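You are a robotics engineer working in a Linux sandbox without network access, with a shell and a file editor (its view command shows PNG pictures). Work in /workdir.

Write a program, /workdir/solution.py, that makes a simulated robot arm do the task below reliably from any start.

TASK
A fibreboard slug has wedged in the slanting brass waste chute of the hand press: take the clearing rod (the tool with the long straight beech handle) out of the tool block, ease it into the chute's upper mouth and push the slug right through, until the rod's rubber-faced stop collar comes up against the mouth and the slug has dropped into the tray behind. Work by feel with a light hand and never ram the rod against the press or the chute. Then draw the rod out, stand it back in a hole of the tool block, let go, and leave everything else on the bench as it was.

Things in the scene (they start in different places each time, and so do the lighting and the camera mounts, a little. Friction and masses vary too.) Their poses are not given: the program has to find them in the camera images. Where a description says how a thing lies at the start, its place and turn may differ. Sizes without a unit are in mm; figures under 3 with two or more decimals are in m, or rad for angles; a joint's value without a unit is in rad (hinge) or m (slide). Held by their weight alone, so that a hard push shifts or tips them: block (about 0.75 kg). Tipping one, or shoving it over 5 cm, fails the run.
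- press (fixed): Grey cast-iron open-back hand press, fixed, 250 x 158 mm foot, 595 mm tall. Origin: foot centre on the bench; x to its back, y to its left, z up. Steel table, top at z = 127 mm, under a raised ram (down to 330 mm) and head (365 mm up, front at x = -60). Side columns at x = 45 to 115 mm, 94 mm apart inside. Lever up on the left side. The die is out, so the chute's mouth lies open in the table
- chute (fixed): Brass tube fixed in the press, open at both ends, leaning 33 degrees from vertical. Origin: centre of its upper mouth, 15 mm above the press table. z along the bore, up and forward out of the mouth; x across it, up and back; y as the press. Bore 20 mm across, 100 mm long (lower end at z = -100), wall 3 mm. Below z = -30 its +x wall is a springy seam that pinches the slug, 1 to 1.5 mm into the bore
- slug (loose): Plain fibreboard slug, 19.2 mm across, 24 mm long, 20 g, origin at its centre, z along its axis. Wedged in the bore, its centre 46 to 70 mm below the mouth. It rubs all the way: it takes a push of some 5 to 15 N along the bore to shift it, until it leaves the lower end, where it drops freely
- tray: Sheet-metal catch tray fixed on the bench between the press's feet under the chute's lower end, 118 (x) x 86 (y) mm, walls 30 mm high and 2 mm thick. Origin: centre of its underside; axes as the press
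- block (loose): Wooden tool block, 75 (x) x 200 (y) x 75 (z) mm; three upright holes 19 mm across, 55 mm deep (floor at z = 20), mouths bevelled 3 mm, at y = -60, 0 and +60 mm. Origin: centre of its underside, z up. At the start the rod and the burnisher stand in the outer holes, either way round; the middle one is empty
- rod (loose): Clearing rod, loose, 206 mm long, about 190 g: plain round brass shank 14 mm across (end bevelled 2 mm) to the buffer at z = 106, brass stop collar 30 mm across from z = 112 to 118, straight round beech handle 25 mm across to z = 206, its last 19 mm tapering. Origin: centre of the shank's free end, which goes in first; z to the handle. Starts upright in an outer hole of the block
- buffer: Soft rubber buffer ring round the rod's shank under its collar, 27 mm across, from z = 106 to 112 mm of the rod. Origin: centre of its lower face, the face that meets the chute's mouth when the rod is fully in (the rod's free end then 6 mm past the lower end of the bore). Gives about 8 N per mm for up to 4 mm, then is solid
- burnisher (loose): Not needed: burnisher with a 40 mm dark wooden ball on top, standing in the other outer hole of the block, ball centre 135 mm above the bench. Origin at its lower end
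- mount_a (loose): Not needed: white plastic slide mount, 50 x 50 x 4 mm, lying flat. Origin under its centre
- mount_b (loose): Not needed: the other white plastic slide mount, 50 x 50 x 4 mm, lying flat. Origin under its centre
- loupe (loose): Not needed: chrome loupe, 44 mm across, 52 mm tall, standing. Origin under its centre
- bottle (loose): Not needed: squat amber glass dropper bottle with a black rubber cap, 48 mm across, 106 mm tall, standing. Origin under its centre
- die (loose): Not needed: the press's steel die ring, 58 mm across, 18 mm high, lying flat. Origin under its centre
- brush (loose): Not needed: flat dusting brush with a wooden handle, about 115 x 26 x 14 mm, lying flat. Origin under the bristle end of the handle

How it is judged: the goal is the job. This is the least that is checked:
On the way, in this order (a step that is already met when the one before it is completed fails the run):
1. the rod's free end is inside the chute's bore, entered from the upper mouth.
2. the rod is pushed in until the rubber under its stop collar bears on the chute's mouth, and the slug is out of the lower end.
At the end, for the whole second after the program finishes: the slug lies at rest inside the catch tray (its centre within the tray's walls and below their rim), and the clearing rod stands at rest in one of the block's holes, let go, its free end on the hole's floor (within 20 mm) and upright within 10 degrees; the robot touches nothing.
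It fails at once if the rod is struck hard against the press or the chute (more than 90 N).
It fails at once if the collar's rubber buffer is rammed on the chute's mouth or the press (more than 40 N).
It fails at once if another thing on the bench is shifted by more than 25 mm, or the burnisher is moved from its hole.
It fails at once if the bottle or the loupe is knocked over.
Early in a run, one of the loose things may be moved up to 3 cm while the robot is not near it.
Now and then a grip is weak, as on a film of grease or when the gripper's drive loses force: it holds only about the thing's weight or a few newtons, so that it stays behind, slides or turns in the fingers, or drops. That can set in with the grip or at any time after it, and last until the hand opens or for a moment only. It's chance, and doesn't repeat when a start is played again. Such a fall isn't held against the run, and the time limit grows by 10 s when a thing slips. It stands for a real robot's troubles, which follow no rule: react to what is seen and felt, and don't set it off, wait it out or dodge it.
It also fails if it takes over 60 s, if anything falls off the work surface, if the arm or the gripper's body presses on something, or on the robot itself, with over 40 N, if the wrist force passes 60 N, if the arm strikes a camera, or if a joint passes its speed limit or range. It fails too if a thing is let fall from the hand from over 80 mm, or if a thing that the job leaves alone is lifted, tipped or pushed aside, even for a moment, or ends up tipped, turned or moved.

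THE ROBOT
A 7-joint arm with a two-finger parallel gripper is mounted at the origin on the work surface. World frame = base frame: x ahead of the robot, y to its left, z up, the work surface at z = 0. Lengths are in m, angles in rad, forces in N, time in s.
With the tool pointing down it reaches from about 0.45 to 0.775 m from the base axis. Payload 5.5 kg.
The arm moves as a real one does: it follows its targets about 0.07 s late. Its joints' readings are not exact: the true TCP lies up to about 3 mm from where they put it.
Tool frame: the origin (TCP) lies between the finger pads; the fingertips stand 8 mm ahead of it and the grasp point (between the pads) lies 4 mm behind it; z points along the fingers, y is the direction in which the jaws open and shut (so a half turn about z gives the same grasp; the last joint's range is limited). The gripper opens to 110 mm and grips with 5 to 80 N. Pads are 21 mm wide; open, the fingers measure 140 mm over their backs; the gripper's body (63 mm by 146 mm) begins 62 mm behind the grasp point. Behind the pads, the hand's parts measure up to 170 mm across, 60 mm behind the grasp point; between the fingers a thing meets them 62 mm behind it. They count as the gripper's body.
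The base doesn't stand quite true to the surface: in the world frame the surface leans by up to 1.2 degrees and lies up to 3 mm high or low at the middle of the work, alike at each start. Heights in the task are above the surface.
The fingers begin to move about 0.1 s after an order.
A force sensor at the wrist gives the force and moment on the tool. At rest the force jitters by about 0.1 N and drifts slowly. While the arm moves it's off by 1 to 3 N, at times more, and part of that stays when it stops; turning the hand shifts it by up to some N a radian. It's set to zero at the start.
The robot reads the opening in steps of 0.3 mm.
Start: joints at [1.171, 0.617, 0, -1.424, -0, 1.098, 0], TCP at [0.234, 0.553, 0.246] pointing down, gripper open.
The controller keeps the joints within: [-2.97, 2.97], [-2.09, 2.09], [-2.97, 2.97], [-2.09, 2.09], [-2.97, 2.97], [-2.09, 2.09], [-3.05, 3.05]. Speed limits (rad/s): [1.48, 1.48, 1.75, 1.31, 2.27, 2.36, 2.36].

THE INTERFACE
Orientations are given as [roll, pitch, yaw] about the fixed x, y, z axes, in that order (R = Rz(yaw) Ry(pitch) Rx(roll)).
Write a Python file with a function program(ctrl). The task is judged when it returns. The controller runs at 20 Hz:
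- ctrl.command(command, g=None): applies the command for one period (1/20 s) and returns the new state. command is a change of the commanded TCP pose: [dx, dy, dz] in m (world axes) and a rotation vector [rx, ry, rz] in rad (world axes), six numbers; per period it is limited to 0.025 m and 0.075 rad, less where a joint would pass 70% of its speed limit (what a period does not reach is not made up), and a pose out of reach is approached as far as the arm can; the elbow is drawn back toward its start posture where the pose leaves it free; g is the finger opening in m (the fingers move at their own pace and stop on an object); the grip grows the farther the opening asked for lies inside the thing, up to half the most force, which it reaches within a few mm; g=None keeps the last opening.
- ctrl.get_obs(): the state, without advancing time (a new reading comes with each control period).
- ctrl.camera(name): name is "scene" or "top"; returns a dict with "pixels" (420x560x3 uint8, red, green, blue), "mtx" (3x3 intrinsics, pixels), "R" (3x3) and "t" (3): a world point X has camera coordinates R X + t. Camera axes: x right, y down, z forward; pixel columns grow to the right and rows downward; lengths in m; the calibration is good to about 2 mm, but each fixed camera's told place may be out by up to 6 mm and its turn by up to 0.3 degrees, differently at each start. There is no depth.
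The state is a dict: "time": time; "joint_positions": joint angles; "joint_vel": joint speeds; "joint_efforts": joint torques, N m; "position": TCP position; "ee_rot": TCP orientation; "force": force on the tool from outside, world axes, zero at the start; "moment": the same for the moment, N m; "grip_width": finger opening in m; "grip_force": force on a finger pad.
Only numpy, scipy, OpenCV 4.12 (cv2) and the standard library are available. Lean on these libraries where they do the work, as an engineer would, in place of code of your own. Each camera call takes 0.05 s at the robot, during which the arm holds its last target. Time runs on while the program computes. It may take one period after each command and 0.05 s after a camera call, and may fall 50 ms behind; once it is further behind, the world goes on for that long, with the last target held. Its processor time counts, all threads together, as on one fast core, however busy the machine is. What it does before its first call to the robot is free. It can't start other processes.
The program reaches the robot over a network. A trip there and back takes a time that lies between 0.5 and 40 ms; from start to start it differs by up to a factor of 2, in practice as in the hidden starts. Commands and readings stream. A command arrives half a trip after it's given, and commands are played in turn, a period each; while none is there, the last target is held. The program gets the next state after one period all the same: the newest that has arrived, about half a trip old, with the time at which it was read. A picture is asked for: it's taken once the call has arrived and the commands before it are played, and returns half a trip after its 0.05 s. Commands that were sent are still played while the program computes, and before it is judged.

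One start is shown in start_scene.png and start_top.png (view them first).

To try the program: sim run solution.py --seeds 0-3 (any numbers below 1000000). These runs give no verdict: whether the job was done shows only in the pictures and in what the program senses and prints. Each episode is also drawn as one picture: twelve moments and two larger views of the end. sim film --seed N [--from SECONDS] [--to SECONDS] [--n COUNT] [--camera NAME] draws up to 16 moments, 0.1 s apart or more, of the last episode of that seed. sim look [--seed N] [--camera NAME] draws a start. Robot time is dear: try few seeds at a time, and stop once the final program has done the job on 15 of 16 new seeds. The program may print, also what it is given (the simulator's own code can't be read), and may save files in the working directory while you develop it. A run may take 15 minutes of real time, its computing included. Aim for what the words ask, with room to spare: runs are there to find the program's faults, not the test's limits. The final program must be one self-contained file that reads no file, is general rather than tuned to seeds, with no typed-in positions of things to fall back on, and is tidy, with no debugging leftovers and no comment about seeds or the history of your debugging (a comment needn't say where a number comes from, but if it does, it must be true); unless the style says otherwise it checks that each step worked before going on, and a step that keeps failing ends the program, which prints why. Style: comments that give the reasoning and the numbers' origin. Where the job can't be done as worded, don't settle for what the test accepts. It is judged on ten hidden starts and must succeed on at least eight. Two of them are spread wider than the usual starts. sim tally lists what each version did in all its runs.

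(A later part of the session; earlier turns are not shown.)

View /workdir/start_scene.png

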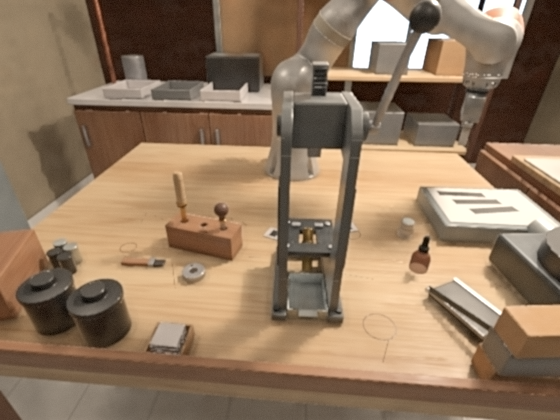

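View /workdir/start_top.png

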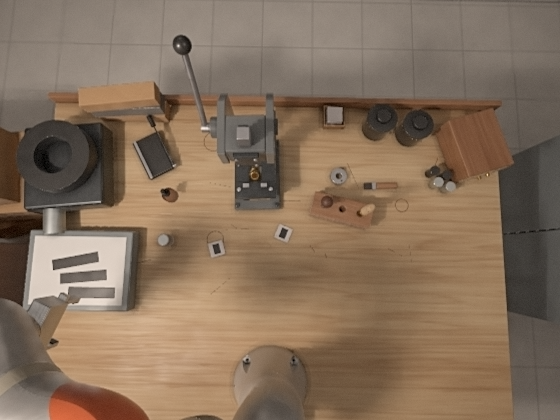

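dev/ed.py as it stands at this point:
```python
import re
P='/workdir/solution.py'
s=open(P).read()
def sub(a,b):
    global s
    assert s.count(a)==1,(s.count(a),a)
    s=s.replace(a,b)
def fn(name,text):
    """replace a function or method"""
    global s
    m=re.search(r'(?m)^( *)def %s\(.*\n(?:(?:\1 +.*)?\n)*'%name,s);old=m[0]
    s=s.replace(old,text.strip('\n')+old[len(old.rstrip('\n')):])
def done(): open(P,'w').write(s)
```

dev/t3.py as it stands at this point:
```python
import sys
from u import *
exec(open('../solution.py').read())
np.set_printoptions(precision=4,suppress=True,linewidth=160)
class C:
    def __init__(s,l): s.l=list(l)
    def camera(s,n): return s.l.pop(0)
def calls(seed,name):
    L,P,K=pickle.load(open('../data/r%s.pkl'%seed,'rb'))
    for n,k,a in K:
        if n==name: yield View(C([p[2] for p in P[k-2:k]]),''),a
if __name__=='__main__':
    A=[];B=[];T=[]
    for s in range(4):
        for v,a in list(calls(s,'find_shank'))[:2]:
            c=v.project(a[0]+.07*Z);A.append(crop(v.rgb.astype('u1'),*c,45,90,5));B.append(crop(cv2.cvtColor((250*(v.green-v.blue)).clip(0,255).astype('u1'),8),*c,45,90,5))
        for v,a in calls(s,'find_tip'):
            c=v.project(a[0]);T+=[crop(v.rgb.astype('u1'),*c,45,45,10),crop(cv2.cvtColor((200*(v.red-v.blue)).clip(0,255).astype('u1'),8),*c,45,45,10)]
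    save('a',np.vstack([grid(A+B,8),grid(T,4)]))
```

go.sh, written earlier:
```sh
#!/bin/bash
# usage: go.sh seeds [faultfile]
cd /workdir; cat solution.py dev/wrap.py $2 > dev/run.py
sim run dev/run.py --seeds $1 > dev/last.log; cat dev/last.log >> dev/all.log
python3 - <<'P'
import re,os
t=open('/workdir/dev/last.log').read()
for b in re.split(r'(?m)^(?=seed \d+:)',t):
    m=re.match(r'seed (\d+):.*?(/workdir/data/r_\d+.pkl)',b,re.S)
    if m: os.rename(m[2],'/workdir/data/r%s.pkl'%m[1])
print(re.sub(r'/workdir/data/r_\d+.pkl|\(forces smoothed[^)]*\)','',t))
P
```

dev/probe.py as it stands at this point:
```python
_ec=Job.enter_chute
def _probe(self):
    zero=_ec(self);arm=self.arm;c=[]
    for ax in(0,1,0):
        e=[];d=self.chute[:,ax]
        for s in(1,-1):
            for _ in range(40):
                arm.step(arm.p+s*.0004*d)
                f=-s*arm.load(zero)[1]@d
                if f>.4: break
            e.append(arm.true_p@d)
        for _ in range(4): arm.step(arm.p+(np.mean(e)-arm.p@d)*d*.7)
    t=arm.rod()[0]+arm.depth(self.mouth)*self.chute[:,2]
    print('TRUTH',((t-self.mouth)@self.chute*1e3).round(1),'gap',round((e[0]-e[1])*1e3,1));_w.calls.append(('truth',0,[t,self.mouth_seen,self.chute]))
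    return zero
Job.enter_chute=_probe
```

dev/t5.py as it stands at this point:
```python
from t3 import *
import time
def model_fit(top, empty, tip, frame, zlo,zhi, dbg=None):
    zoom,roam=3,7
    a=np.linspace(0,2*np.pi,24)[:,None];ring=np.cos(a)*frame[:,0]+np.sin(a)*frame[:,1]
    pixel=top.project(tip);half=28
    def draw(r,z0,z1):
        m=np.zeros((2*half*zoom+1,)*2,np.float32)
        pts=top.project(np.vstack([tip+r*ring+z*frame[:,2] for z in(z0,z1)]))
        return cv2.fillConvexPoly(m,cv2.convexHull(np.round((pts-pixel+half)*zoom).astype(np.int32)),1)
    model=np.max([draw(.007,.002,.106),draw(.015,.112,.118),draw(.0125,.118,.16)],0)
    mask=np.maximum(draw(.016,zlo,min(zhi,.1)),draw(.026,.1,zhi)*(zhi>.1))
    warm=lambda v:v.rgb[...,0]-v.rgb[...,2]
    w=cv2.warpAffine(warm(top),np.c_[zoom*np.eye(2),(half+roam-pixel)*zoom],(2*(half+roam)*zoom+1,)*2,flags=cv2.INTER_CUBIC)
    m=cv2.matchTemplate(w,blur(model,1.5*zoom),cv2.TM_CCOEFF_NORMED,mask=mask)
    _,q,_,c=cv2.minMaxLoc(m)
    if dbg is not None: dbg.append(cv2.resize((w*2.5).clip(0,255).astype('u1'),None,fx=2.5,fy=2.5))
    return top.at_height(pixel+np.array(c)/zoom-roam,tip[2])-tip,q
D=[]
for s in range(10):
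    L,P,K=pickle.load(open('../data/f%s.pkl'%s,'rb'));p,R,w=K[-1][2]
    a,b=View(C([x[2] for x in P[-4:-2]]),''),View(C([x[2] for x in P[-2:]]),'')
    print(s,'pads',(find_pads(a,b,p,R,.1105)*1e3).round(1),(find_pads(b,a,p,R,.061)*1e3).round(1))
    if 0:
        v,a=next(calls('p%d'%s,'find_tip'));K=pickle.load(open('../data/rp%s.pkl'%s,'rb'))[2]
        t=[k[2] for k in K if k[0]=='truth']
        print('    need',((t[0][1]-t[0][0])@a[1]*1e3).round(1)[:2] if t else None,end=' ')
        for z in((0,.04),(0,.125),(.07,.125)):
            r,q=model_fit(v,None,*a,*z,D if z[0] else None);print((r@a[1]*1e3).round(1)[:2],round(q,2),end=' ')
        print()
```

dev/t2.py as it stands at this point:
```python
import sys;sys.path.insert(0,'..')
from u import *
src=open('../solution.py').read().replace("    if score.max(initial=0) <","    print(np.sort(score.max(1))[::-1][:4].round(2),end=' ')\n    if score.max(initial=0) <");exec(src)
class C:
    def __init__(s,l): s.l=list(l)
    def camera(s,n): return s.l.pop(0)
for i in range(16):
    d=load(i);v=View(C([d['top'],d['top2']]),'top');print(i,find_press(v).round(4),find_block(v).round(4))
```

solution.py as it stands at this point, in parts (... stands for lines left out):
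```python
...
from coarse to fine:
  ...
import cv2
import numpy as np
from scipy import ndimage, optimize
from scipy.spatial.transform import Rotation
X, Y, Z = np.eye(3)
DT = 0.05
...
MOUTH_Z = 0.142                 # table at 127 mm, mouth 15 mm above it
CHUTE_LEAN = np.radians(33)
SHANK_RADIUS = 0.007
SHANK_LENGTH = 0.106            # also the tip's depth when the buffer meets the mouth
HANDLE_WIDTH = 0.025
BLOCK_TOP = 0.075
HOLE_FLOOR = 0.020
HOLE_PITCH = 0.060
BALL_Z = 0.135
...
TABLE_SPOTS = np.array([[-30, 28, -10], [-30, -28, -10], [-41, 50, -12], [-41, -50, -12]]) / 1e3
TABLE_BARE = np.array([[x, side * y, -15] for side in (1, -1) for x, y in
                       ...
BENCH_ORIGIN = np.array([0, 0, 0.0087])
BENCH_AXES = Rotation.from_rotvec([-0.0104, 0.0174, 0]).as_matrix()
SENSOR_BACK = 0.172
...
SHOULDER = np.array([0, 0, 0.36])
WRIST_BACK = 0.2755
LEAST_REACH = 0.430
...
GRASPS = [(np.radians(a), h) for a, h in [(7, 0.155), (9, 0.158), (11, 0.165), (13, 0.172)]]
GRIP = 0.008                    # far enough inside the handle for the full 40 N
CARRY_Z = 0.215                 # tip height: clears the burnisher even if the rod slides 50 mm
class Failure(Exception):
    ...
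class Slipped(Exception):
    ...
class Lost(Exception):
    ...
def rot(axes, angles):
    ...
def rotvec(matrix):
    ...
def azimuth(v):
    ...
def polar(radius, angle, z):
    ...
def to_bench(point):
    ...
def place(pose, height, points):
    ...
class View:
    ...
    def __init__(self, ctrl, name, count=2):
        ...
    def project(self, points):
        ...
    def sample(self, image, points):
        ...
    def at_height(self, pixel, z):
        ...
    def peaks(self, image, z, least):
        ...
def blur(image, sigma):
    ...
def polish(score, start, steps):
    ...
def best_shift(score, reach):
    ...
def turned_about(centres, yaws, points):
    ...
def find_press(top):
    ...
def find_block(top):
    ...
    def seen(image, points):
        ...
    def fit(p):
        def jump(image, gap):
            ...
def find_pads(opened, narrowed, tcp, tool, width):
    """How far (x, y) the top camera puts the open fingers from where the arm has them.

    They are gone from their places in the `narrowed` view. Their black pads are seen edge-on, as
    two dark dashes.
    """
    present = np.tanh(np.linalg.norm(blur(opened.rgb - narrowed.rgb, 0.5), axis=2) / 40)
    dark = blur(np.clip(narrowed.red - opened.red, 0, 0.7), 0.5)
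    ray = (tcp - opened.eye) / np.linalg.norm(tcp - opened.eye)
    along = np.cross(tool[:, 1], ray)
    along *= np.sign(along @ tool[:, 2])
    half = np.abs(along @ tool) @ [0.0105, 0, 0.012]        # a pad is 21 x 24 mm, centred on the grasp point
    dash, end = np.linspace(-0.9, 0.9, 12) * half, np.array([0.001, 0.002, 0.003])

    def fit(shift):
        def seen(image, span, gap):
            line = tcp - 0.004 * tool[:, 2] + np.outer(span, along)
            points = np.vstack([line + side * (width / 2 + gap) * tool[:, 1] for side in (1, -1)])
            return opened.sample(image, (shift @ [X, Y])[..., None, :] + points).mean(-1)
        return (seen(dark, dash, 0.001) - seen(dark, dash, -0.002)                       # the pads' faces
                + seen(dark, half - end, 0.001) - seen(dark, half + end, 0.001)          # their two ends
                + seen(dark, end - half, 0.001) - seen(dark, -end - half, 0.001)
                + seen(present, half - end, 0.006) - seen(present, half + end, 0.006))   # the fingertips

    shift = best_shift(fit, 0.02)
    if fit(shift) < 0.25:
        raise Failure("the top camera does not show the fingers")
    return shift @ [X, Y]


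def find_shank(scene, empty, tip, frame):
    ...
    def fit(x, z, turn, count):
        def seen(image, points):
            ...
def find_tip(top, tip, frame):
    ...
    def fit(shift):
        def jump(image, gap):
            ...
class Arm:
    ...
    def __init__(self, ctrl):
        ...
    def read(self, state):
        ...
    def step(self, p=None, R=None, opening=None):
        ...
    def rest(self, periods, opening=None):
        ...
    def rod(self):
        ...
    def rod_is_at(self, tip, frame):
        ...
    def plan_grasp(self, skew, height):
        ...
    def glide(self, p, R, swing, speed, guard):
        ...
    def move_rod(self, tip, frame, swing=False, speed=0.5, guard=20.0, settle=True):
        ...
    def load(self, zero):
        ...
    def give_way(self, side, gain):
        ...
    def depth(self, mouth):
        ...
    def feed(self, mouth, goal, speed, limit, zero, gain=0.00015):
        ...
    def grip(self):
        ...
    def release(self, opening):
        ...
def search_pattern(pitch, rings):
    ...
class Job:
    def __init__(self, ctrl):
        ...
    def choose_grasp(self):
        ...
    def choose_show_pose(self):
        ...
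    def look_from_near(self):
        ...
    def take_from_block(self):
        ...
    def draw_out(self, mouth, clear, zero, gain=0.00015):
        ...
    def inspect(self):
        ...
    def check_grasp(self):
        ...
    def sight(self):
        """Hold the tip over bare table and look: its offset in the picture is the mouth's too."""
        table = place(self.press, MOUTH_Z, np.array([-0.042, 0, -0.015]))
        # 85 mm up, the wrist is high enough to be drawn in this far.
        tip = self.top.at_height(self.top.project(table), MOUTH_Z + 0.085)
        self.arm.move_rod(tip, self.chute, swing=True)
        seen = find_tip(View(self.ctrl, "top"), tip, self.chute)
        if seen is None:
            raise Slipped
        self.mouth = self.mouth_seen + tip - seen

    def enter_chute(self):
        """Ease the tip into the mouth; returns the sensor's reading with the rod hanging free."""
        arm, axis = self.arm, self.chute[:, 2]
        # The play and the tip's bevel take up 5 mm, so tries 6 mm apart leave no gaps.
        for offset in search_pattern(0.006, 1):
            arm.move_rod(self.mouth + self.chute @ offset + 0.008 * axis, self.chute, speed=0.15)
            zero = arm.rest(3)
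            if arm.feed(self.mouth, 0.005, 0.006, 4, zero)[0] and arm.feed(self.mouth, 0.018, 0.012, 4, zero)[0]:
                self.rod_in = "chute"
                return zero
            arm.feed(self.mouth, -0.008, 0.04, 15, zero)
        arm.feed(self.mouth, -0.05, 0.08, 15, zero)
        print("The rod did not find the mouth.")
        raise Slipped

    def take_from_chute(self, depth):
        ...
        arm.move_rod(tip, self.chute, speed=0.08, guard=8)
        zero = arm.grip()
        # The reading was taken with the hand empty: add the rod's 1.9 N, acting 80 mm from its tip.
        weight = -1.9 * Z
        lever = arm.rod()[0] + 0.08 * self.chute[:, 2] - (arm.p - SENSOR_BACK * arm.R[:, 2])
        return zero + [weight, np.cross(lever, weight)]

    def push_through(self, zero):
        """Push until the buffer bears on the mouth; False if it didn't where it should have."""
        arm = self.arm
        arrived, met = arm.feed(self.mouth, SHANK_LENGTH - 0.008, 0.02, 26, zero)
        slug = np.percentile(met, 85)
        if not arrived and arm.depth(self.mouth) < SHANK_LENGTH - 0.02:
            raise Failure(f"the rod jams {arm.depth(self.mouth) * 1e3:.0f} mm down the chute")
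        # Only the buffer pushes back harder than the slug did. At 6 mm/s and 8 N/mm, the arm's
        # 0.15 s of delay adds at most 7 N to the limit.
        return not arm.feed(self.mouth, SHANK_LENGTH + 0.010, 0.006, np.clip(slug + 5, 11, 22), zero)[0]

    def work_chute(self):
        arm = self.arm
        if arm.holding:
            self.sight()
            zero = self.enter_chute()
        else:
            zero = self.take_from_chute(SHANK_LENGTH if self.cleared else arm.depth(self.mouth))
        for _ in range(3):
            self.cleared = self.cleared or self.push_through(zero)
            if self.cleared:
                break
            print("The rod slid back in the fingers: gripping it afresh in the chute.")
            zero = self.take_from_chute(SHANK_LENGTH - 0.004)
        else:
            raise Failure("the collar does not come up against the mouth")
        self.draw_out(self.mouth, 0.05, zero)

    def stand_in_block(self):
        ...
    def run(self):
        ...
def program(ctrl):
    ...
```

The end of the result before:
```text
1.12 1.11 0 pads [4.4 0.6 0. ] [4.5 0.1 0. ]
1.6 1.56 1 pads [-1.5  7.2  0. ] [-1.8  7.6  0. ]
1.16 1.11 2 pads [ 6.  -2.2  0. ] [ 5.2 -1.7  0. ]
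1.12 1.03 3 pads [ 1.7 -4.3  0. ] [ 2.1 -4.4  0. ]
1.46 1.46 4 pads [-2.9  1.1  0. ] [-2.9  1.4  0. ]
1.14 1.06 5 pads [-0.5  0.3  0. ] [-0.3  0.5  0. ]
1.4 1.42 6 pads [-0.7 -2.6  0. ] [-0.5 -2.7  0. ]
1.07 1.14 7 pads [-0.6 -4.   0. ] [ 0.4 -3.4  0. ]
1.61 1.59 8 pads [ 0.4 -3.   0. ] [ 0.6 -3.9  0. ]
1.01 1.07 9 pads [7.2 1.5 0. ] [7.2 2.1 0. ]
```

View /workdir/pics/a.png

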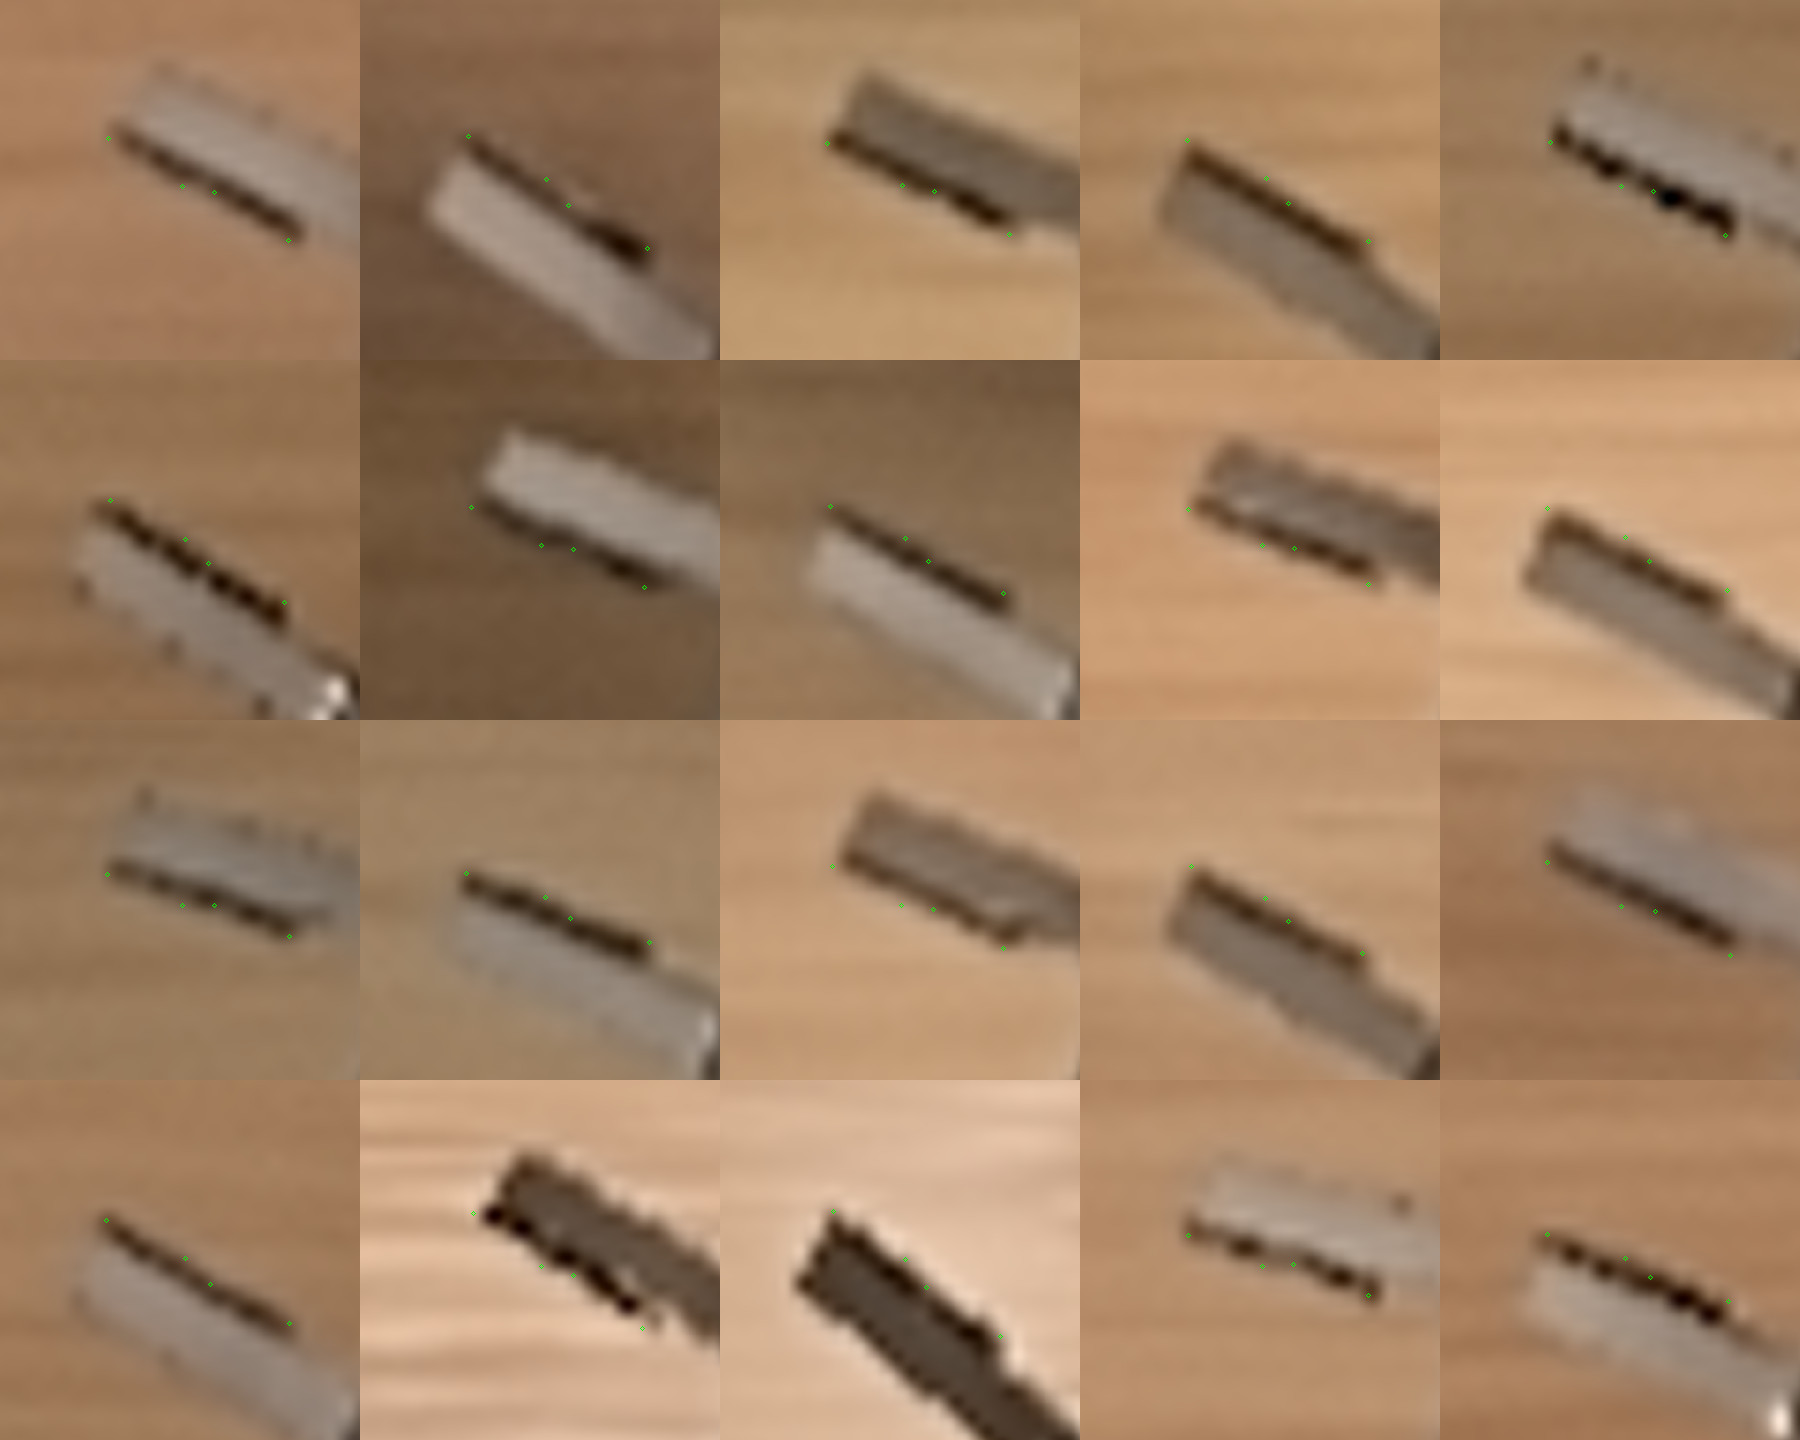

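```bash
cd /workdir/dev; python3 - <<'E'
from ed import *
sub("fit(shift) < 0.25","fit(shift) < 0.5")
sub("""        if seen is None:
            raise Slipped
        self.mouth = self.mouth_seen + tip - seen
""","""        self.mouth = self.mouth_seen - (self.top_error if seen is None else (seen - tip + self.top_error) / 2)
""")
done()
E
sed -i 's/for ax in(0,1,0)/for ax in(1,0)/' probe.py;  ./go.sh 2,3,6-11 dev/probe.py | grep -vE "goal (-5|-30|-50|47|51|1..) ok"; for i in 2 3 6 7 8 9 10 11; do cp ../data/r$i.pkl ../data/rp$i.pkl; done
```

```text
seed 2: ran (43.82 s, 0.06 s of it while the program computed)
  peaks : {'wrist_N': 18.39, 'joint_speed': 0.7}
  printed:
      0.0 find_press [ 0.5842 -0.0806 -0.2593] cpu 0.20
      0.0 find_block [ 0.417  -0.34   -3.0407] cpu 0.29
      0.0 choose_grasp 9.0 
      6.0 find_block [ 0.4168 -0.34   -3.0407] cpu 0.25
     14.2 find_shank [ 0.0007 -0.008  -0.0142] cpu 0.33
     14.2 inspect [ -0.   0. 158.] -9.0 
     17.1 find_tip [ 7.8067 -0.7157  0.    ] cpu 0.05
     20.9 feed goal 5 ok at [-0.3 -0.  -5. ] max 0.3 
     22.0 feed goal 18 ok at [ -0.6  -0.  -18. ] max 0.3 
    TRUTH [-4.4  0.5  0. ] gap 7.2
     28.5 feed goal 98 ok at [ -4.5   0.7 -98. ] max 6.6 
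     30.0 feed goal 116 STOP at [  -4.5    0.7 -107. ] max 12.2 
     34.6 find_shank [-0.0022 -0.008   0.0051] cpu 0.38
     34.6 inspect [ -0.2   0.  158.1] -7.9 
     38.9 feed goal 9 ok at [-0.3 -0.8 -9. ] max 0.7 
     40.9 feed goal 67 STOP at [ -0.4  -1.  -56.2] max 13.8 
    Done: the collar met the mouth and the rod is back in the block.
    qmax [1.17 0.62 0.75 2.06 0.58 1.6  0.6 ] Fmax (21.0, 40.925) 
seed 3: ran (42.16 s, 0.11 s of it while the program computed)
  peaks : {'wrist_N': 12.81, 'joint_speed': 0.53}
  printed:
      0.0 find_press [0.5788 0.0173 0.0442] cpu 0.20
      0.0 find_block [ 0.4537 -0.2121  0.3643] cpu 0.25
      0.0 choose_grasp 13.0 
      5.8 find_block [ 0.4537 -0.2121  0.3629] cpu 0.30
     14.0 find_shank [ 0.0001 -0.0052 -0.0176] cpu 0.32
     14.0 inspect [ -0.   0. 172.] -13.0 
     16.2 find_tip None cpu 0.06
     20.1 feed goal 5 ok at [ 0. -0. -5.] max 0.5 
     21.2 feed goal 18 ok at [  0.  -0. -18.] max 0.4 
    TRUTH [-3.2 -1.2 -0. ] gap 7.7
     27.8 feed goal 98 ok at [ -3.2  -1.2 -98. ] max 8.5 
     29.2 feed goal 116 STOP at [  -3.3   -1.3 -106.1] max 13.3 
     33.2 find_shank [-0.0022 -0.0052 -0.0015] cpu 0.33
     33.2 inspect [ -0.   0. 172.] -13.0 
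     37.3 feed goal 9 ok at [ 0.  0. -9.] max 0.4 
     39.2 feed goal 67 STOP at [  0.    0.  -55.8] max 9.7 
    Done: the collar met the mouth and the rod is back in the block.
    qmax [1.17 0.67 0.67 2.03 0.67 1.51 0.78] Fmax (15.8, 39.275) 
seed 6: ran (43.16 s, 0.1 s of it while the program computed)
  peaks : {'wrist_N': 14.29, 'joint_speed': 0.53}
  printed:
      0.0 find_press [ 0.6088  0.0539 -0.0617] cpu 0.19
      0.0 find_block [ 0.4588 -0.1457  0.2278] cpu 0.24
      0.0 choose_grasp 7.0 
      6.1 find_block [ 0.4595 -0.1461  0.2119] cpu 0.26
     14.4 find_shank [ 0.0023 -0.0014 -0.0222] cpu 0.33
     14.4 inspect [ -0.   0. 155.] -7.0 
     16.5 find_tip [-1.7262  0.1392  0.    ] cpu 0.05
     20.4 feed goal 5 ok at [ 0.  0. -5.] max 0.5 
     21.5 feed goal 18 ok at [  0.   0. -18.] max 0.7 
    TRUTH [-1.8 -2.5  0. ] gap 7.1
     28.5 feed goal 98 ok at [ -1.9  -2.7 -98. ] max 6.4 
     30.1 feed goal 116 STOP at [  -2.    -2.7 -107.6] max 12.7 
     34.1 find_shank [ 0.0012 -0.0017 -0.0178] cpu 0.37
     34.1 inspect [ -0.   0. 155.] -7.0 
     38.3 feed goal 9 ok at [ 0. -0. -9.] max 0.4 
     40.2 feed goal 67 STOP at [  0.   -0.  -55.8] max 9.6 
    Done: the collar met the mouth and the rod is back in the block.
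    qmax [1.17 0.62 0.72 2.01 0.77 1.44 0.92] Fmax (16.8, 40.2167) 
seed 7: ran (44.52 s, 0.06 s of it while the program computed)
  peaks : {'wrist_N': 12.78, 'joint_speed': 0.7}
  printed:
      0.0 find_press [ 0.6262  0.1026 -0.161 ] cpu 0.24
      0.0 find_block [ 0.516  -0.3754  0.0336] cpu 0.23
      0.0 choose_grasp 7.0 
      6.0 find_block [ 0.516  -0.3756  0.0365] cpu 0.27
     16.3 find_shank [-0.0001 -0.0007  0.0176] cpu 0.32
     16.3 inspect [ -0.   0. 155.] -7.0 
     18.4 find_tip [ 1.205  -0.8724  0.    ] cpu 0.05
     22.2 feed goal 5 ok at [-0.9 -0.6 -5. ] max 1.3 
     23.3 feed goal 18 ok at [ -1.1  -0.6 -18. ] max 0.3 
    TRUTH [-4.8 -1.9 -0. ] gap 7.2
     29.6 feed goal 98 ok at [ -4.8  -2.  -98. ] max 6.5 
     30.9 feed goal 116 STOP at [  -5.    -2.1 -105.5] max 11.8 
     34.8 find_shank [0.0007 0.0002 0.0296] cpu 0.35
     34.8 inspect [ -0.   0. 155.] -7.0 
     39.8 feed goal 9 ok at [ 0.1 -0.3 -9. ] max 0.5 
     41.5 feed goal 67 STOP at [  0.1  -0.3 -54.2] max 10.4 
    Done: the collar met the mouth and the rod is back in the block.
    qmax [1.17 0.93 0.8  1.94 0.63 1.63 0.86] Fmax (14.8, 41.575) 
seed 8: ran (45.32 s, 0.06 s of it while the program computed)
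  peaks : {'wrist_N': 18.51, 'joint_speed': 0.55}
  printed:
      0.0 find_press [0.6713 0.0276 0.1755] cpu 0.20
      0.0 find_block [ 0.3614 -0.3507 -3.1916] cpu 0.30
      0.0 choose_grasp 7.0 
      6.1 find_block [ 0.3618 -0.3509 -3.1976] cpu 0.25
     14.2 find_shank [ 0.0042 -0.0066 -0.0191] cpu 0.32
     14.2 inspect [ -0.   0. 155.] -7.0 
     16.4 find_tip [-15.7074  -6.9685   0.    ] cpu 0.05
     18.6 feed goal 5 STOP at [ 0.  -0.   5.3] max 9.3 
     18.7 feed goal -8 ok at [-0.  0.  8.] max 0.0 
     19.7 feed goal 5 STOP at [ 6. -0.  5.] max 9.9 
     19.8 feed goal -8 ok at [ 6. -0.  8.] max 0.0 
     20.7 feed goal 5 STOP at [3.  5.2 5.3] max 5.3 
     20.8 feed goal -8 ok at [3.  5.2 8. ] max 0.0 
     21.8 feed goal 5 STOP at [-3.   5.2  5.3] max 8.0 
     21.9 feed goal -8 ok at [-3.   5.2  8. ] max 0.0 
     24.6 feed goal 5 ok at [-6.9 -0.3 -5. ] max 0.8 
     25.7 feed goal 18 ok at [ -7.1  -0.4 -18. ] max 0.3 
    TRUTH [-10.9  -1.7   0. ] gap 7.2
     31.9 feed goal 98 ok at [-10.9  -1.7 -98. ] max 6.6 
     32.6 feed goal 116 STOP at [ -11.1   -1.7 -101.9] max 12.7 
     32.7 feed goal 98 ok at [-11.3  -1.7 -97.9] max 0.0 
     36.6 find_shank [ 0.0015 -0.0064 -0.0071] cpu 0.40
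     36.6 inspect [  0.8   0.  154.8] -6.3 
     40.5 feed goal 9 ok at [-0. -0. -9.] max 0.4 
     42.4 feed goal 67 STOP at [ -0.   -0.  -55.8] max 13.2 
    Done: the collar met the mouth and the rod is back in the block.
    qmax [1.17 0.62 0.78 1.94 0.57 1.45 0.63] Fmax (22.2, 42.425) 
seed 9: ran (52.86 s, 0.05 s of it while the program computed)
  peaks : {'wrist_N': 16.4, 'joint_speed': 0.54}
  printed:
      0.0 find_press [0.6696 0.0639 0.1603] cpu 0.18
      0.0 find_block [ 0.523  -0.2314 -2.9123] cpu 0.25
      0.0 choose_grasp 7.0 
      6.0 find_block [ 0.5231 -0.2314 -2.9132] cpu 0.31
     14.4 find_shank [ 0.003  -0.0016  0.0243] cpu 0.35
     14.4 inspect [ -0.   0. 155.] -7.0 
     16.7 find_tip [13.5232  3.5401  0.    ] cpu 0.06
     19.8 feed goal 5 STOP at [-0.  0. -1.] max 8.5 
     20.1 feed goal -8 ok at [-0.  0.  8.] max 2.0 
     22.1 feed goal 5 STOP at [ 6.  0. -1.] max 11.3 
     22.3 feed goal -8 ok at [6. 0. 8.] max 1.1 
     24.3 feed goal 5 STOP at [ 3.   5.2 -1. ] max 12.4 
     24.6 feed goal -8 ok at [3.  5.2 8. ] max 1.2 
     26.6 feed goal 5 STOP at [-3.   5.2 -1. ] max 8.1 
     26.8 feed goal -8 ok at [-3.   5.2  8. ] max 1.9 
     29.5 feed goal 5 ok at [-6.  0. -5.] max 0.2 
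     30.6 feed goal 18 ok at [ -6.   0. -18.] max 0.5 
    TRUTH [-7.4 -0.4 -0. ] gap 7.1
     38.0 feed goal 98 ok at [ -7.4  -0.4 -98. ] max 7.6 
     39.7 feed goal 116 STOP at [  -7.6   -0.4 -108.2] max 13.8 
     43.9 find_shank [ 0.0023 -0.0019  0.0232] cpu 0.36
     43.9 inspect [ -0.   0. 155.] -7.0 
     48.0 feed goal 9 ok at [ 0.  0. -9.] max 0.5 
     49.9 feed goal 67 STOP at [  0.    0.  -55.8] max 9.2 
    Done: the collar met the mouth and the rod is back in the block.
    qmax [1.17 0.62 0.76 1.95 0.7  1.52 0.98] Fmax (20.7, 24.3833) 
seed 10: ran (43.86 s, 0.05 s of it while the program computed)
  peaks : {'wrist_N': 12.8, 'joint_speed': 0.66}
  printed:
      0.0 find_press [ 0.5983  0.1216 -0.2144] cpu 0.19
      0.0 find_block [ 0.521  -0.2465  0.3382] cpu 0.23
      0.0 choose_grasp 7.0 
      6.1 find_block [ 0.521  -0.2461  0.3372] cpu 0.26
     15.2 find_shank [-0.0032 -0.0028  0.0009] cpu 0.34
     15.2 inspect [ -0.   0. 155.] -7.0 
     17.1 find_tip [2.7838 0.1451 0.    ] cpu 0.05
     21.0 feed goal 5 ok at [-0. -0. -5.] max 0.4 
     22.1 feed goal 18 ok at [ -0.  -0. -18.] max 0.6 
    TRUTH [-2.8 -1.7 -0. ] gap 7.6
     28.9 feed goal 98 ok at [ -2.8  -1.7 -98. ] max 8.1 
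     30.6 feed goal 116 STOP at [  -3.    -1.9 -108.5] max 13.4 
     34.5 find_shank [-0.0035 -0.0037  0.0052] cpu 0.39
     34.5 inspect [ -0.   0. 155.] -7.0 
     39.0 feed goal 9 ok at [ 0.  0. -9.] max 0.4 
     40.9 feed goal 67 STOP at [  0.    0.  -55.8] max 8.2 
    Done: the collar met the mouth and the rod is back in the block.
    qmax [1.17 0.8  0.72 1.95 0.7  1.49 1.03] Fmax (12.9, 30.6833) 
seed 11: ran (43.16 s)
  peaks : {'wrist_N': 13.89, 'joint_speed': 0.67}
  printed:
      0.0 find_press [ 0.6497 -0.022  -0.2795] cpu 0.20
      0.0 find_block [ 0.4254 -0.4248  0.2428] cpu 0.26
      0.0 choose_grasp 7.0 
      6.1 find_block [ 0.4254 -0.4238  0.2295] cpu 0.27
     14.5 find_shank [ 0.0066 -0.0008 -0.0099] cpu 0.31
     14.5 inspect [ -0.   0. 155.] -7.0 
     16.5 find_tip None cpu 0.05
     20.4 feed goal 5 ok at [-0.1 -0.1 -5. ] max 0.6 
     21.5 feed goal 18 ok at [ -0.5  -0.5 -18. ] max 0.5 
    TRUTH [-2.6 -3.2 -0. ] gap 7.1
     28.4 feed goal 98 ok at [ -2.7  -3.3 -98. ] max 8.3 
     30.3 feed goal 116 STOP at [  -2.9   -3.4 -109.1] max 14.2 
     34.2 find_shank [ 0.0059 -0.0014 -0.0096] cpu 0.36
     34.2 inspect [ -0.   0. 155.] -7.0 
     38.3 feed goal 9 ok at [-0. -0. -9.] max 0.4 
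     40.2 feed goal 67 STOP at [ -0.   -0.  -55.8] max 6.9 
    Done: the collar met the mouth and the rod is back in the block.
    qmax [1.17 0.89 0.81 1.94 0.59 1.6  0.69] Fmax (16.3, 30.3333) 
seed 2 drawn, picture: /workdir/pics/film_48_2.png
seed 3 drawn, picture: /workdir/pics/film_48_3.png
seed 6 drawn, picture: /workdir/pics/film_48_6.png
seed 7 drawn, picture: /workdir/pics/film_48_7.png
seed 8 drawn, picture: /workdir/pics/film_48_8.png
seed 9 drawn, picture: /workdir/pics/film_48_9.png
seed 10 drawn, picture: /workdir/pics/film_48_10.png
seed 11 drawn, picture: /workdir/pics/film_48_11.png
8 run
```

```bash
cd /workdir/dev; sed -i '/^D=\[\]/,$d' t5.py; cat > t7.py <<'E'
from t5 import *
T=[]
for s in (2,3,6,7,8,9,10,11):
    L,P,K=pickle.load(open('../data/rp%s.pkl'%s,'rb'))
    a,b=View(C([x[2] for x in P[4:6]]),''),View(C([x[2] for x in P[6:8]]),'');l=min(L,key=lambda l:abs(l['time']-P[6][1]))
    e=find_pads(a,b,to_bench(l['position']),BENCH_AXES.T@rot('xyz',l['ee_rot']),.1105)
    v,a=next(calls('p%d'%s,'find_tip'));t=[k[2] for k in K if k[0]=='truth'][0];need=t[1]-t[0]
    f=lambda r:((r-need)@a[1]*1e3).round(1)[:2]
    print(s,'prior',f(e),end=' | ')
    for z in((0,.04),(0,.125),(.07,.125)):
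        r,q=model_fit(v,None,*a,*z);print(f(r),round(q,2),end=' ')
    print()
    c=v.project(a[0]+.04*a[1][:,2]);im=crop((v.rgb*1.4).clip(0,255).astype('u1'),*c,45,45,10)
    for r,z in((.007,.002),(.015,.112)):
      for an in np.linspace(-1.6,1.6,10):
        p=(v.project(a[0]+need+a[1]@[r*np.cos(an),r*np.sin(an),z])-c+22.5)*10;cv2.circle(im,p.round().astype(int).tolist(),1,(0,255,0))
    T+=[im,crop((128+2*(v.rgb-b.rgb)).clip(0,255).astype('u1'),*c,45,45,10)]
save('a',grid(T,4))
E
python3 t7.py
```

View /workdir/pics/a.png

```text
2 prior [-5.3 -0.4] | [-5.3  1.7] 0.98 [-2.3  3.7] 0.9 [4.5 3.9] 0.91 
3 prior [-3.2 -1.2] | [-4.8  1.1] 0.99 [-5.6  2.1] 0.82 [13.3 -0.2] 0.84 
6 prior [-1.3 -4. ] | [-3.4 -0.2] 0.99 [-0.1 -0.8] 0.66 [16.6 -5.9] 0.73 
7 prior [-5.3 -3.6] | [-5.5  0.4] 1.0 [-2.9  0.1] 0.85 [13.4 -7.7] 0.87 
8 prior [-4.1 -1.5] | [-2.4 -1. ] 0.94 [ 1.9 -0.8] 0.89 [ 4.3 -1.2] 0.94 
9 prior [-10.9  -1.4] | [-6.7  1.4] 0.93 [-0.6  2.1] 0.88 [2.7 1.4] 0.93 
10 prior [-3.4 -2.8] | [-3.  0.] 1.0 [ 7.2 -3.9] 0.51 [14.8 -7.6] 0.63 
11 prior [-2.6 -3.2] | [-8.5  1.4] 0.98 [-0.5  1. ] 0.8 [ 5.  -0.2] 0.83
```

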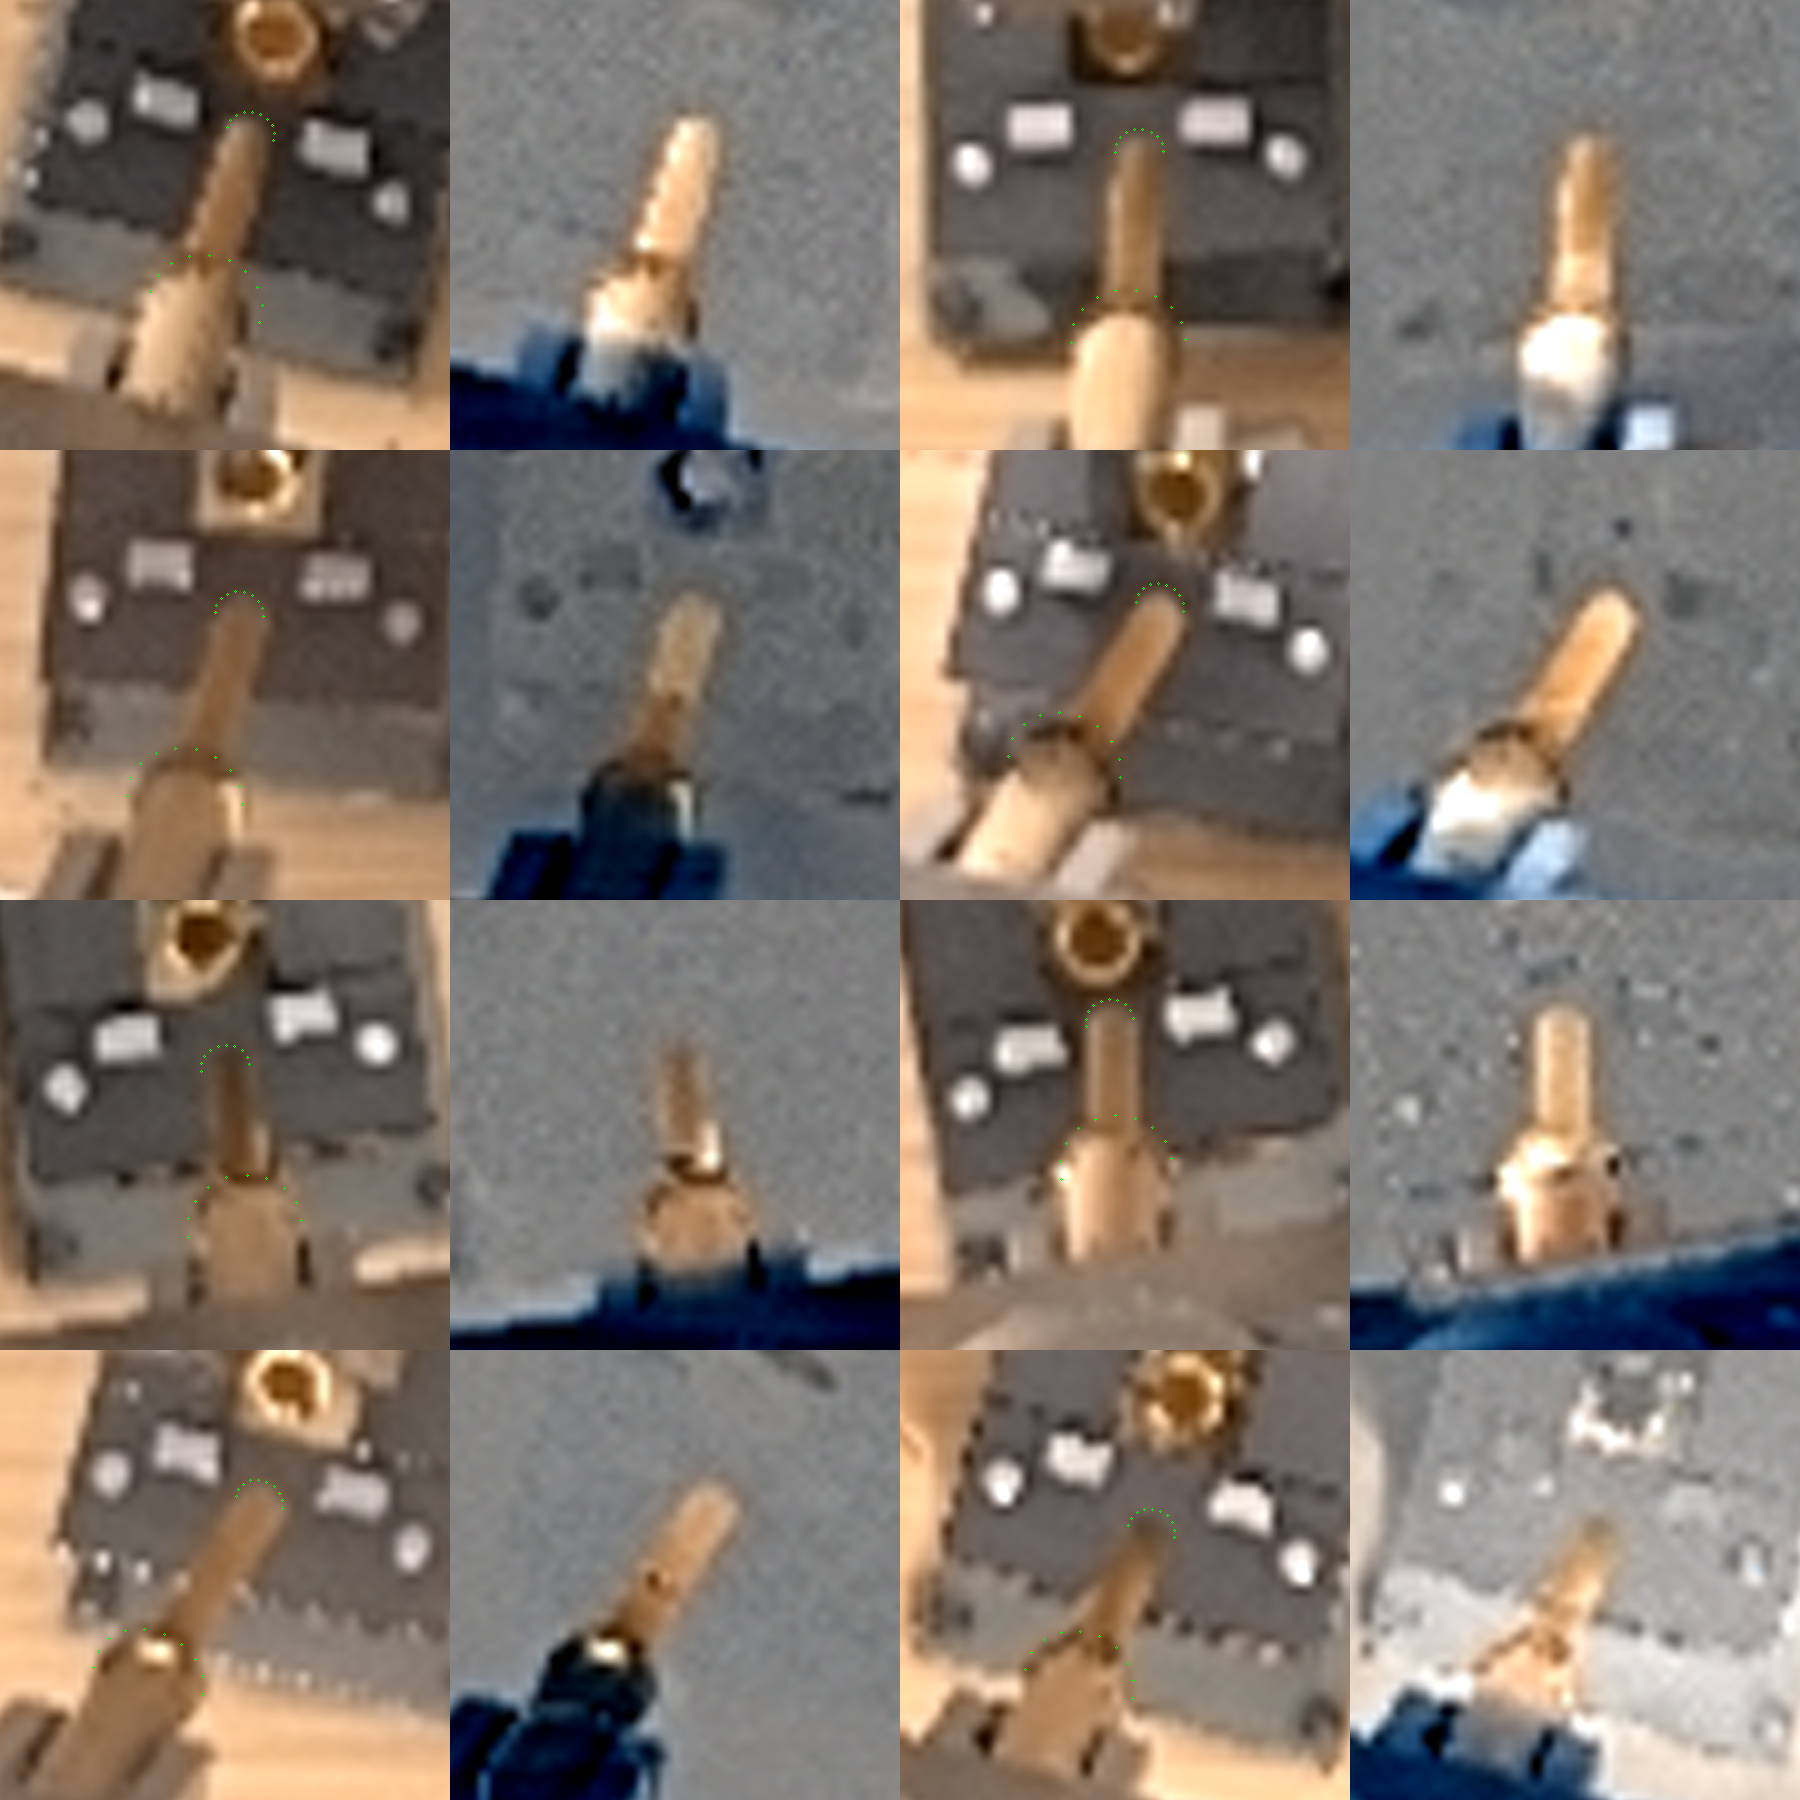

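```bash
cd /workdir/dev; python3 - <<'E'
from ed import *
fn('find_tip','''
def find_tip(top, empty, tip, frame):
    """How far (x, y) the top camera puts the rod's tip from `tip`; None if it isn't near there.

    The shank's last 40 mm are matched by their colour, which the grey table in `empty` lacks.
    Their brightness is no guide, as the brass mirrors what is around it.
    """
    zoom, half, roam = 4, 16, 6                             # 6 pixels are about 17 mm here
    pixel = top.project(tip)
    circle = np.array([polar(1, a, 0) for a in np.linspace(0, 2 * np.pi, 24)]) @ frame.T

    def cylinder(radius, *heights):
        ends = top.project(np.vstack([tip + radius * circle + z * frame[:, 2] for z in heights]))
        hull = cv2.convexHull(np.round((ends - pixel + half) * zoom).astype(np.int32))
        return cv2.fillConvexPoly(np.zeros((2 * half * zoom + 1,) * 2, np.float32), hull, 1)

    change = top.rgb - empty.rgb
    brass = cv2.warpAffine(np.tanh((change[..., 0] - change[..., 2]) / 40),
                           np.c_[zoom * np.eye(2), (half + roam - pixel) * zoom],
                           (2 * (half + roam) * zoom + 1,) * 2, flags=cv2.INTER_CUBIC)
    model, mask = blur(cylinder(SHANK_RADIUS, 0.002, SHANK_LENGTH), 1.5 * zoom), cylinder(0.016, 0, 0.04)
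    match = np.nan_to_num(cv2.matchTemplate(brass, model, cv2.TM_CCOEFF_NORMED, mask=mask))
    _, quality, _, (u, v) = cv2.minMaxLoc(match)
    strength = np.average(brass[v:v + len(model), u:u + len(model)], weights=model * mask)
    shift = np.array([u, v]) / zoom - roam
    if quality < 0.8 or strength < 0.15 or np.abs(shift).max() >= roam:
        return None
    return top.at_height(pixel + shift, tip[2]) - tip
''')
done()
E
cat > t8.py <<'E'
from t3 import *
exec(open('../solution.py').read().replace("    if quality < 0.8","    print(round(quality,2),round(strength,2),end=' ')\n    if quality < 0.8"))
for s in (2,3,6,7,8,9,10,11):
    L,P,K=pickle.load(open('../data/rp%s.pkl'%s,'rb'));b=View(C([x[2] for x in P[6:8]]),'')
    v,a=next(calls('p%d'%s,'find_tip'));t=[k[2] for k in K if k[0]=='truth'][0];need=t[1]-t[0]
    print(s,((find_tip(v,b,*a)-need)@a[1]*1e3).round(1)[:2],[find_tip(v,b,a[0]+d*a[1][:,0],a[1]) for d in(.025,.05)],sorted({round(l['grip_force']) for l in L if l['tag'] in('inspect','sight','enter_chute','push_through','draw_out')}))
E
python3 t8.py; sim tally
```

```text
0.98 0.71 0.98 0.71 0.66 0.36 2 [-4.1  2.1] [array([-0.0147,  0.0056,  0.    ]), None] [0, 1, 15, 33, 40]
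0.98 0.7 0.96 0.65 0.62 0.04 3 [-3.4  0.9] [None, None] [0, 10, 30, 40]
0.99 0.5 0.92 0.42 0.45 -0.02 6 [-2.7 -0.4] [None, None] [0, 15, 33, 40]
0.96 0.78 0.93 0.73 0.49 -0.01 7 [-3.5 -0.6] [None, None] [0, 9, 11, 15, 33, 40]
0.99 0.49 0.96 0.45 0.54 0.11 8 [-2.8 -1. ] [None, None] [0, 15, 33, 40]
0.97 0.69 0.97 0.68 0.71 0.41 9 [-3.9  0.5] [array([-0.0097, -0.0006,  0.    ]), None] [0, 15, 33, 40]
0.99 0.65 0.98 0.63 0.51 0.21 10 [-2.  -0.7] [None, None] [0, 15, 33, 40]
0.98 0.67 0.82 0.5 0.7 0.13 11 [-5.5  0.8] [None, None] [0, 15, 33, 40]
version 1, dev/grab.py: 2 runs, on seeds 0-1; peak wrist force 0 N, highest fall 0 mm, largest shift of a thing to be left alone 0 mm
version 2, dev/grab.py: 16 runs, on seeds 0-15; peak wrist force 0 N, highest fall 0 mm, largest shift of a thing to be left alone 0 mm
version 3, dev/e1.py: 1 runs, on seeds 5; peak wrist force 5 N, highest fall 22 mm, largest shift of a thing to be left alone 3 mm
version 4, dev/e2.py: 1 runs, on seeds 5; peak wrist force 57 N, highest fall 0 mm, largest shift of a thing to be left alone 0 mm
version 5, dev/run.py: 4 runs, on seeds 0-3; peak wrist force 25 N, highest fall 2 mm, largest shift of a thing to be left alone 3 mm
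version 6, dev/run.py: 6 runs, on seeds 0-5; peak wrist force 36 N, highest fall 22 mm, largest shift of a thing to be left alone 2 mm
version 7, dev/run.py: 10 runs, on seeds 0-9; peak wrist force 3 N, highest fall 0 mm, largest shift of a thing to be left alone 0 mm
version 8, dev/run.py: 8 runs, on seeds 2-3,6-11; peak wrist force 18 N, highest fall 22 mm, largest shift of a thing to be left alone 0 mm
The program as it stands hasn't run.
```

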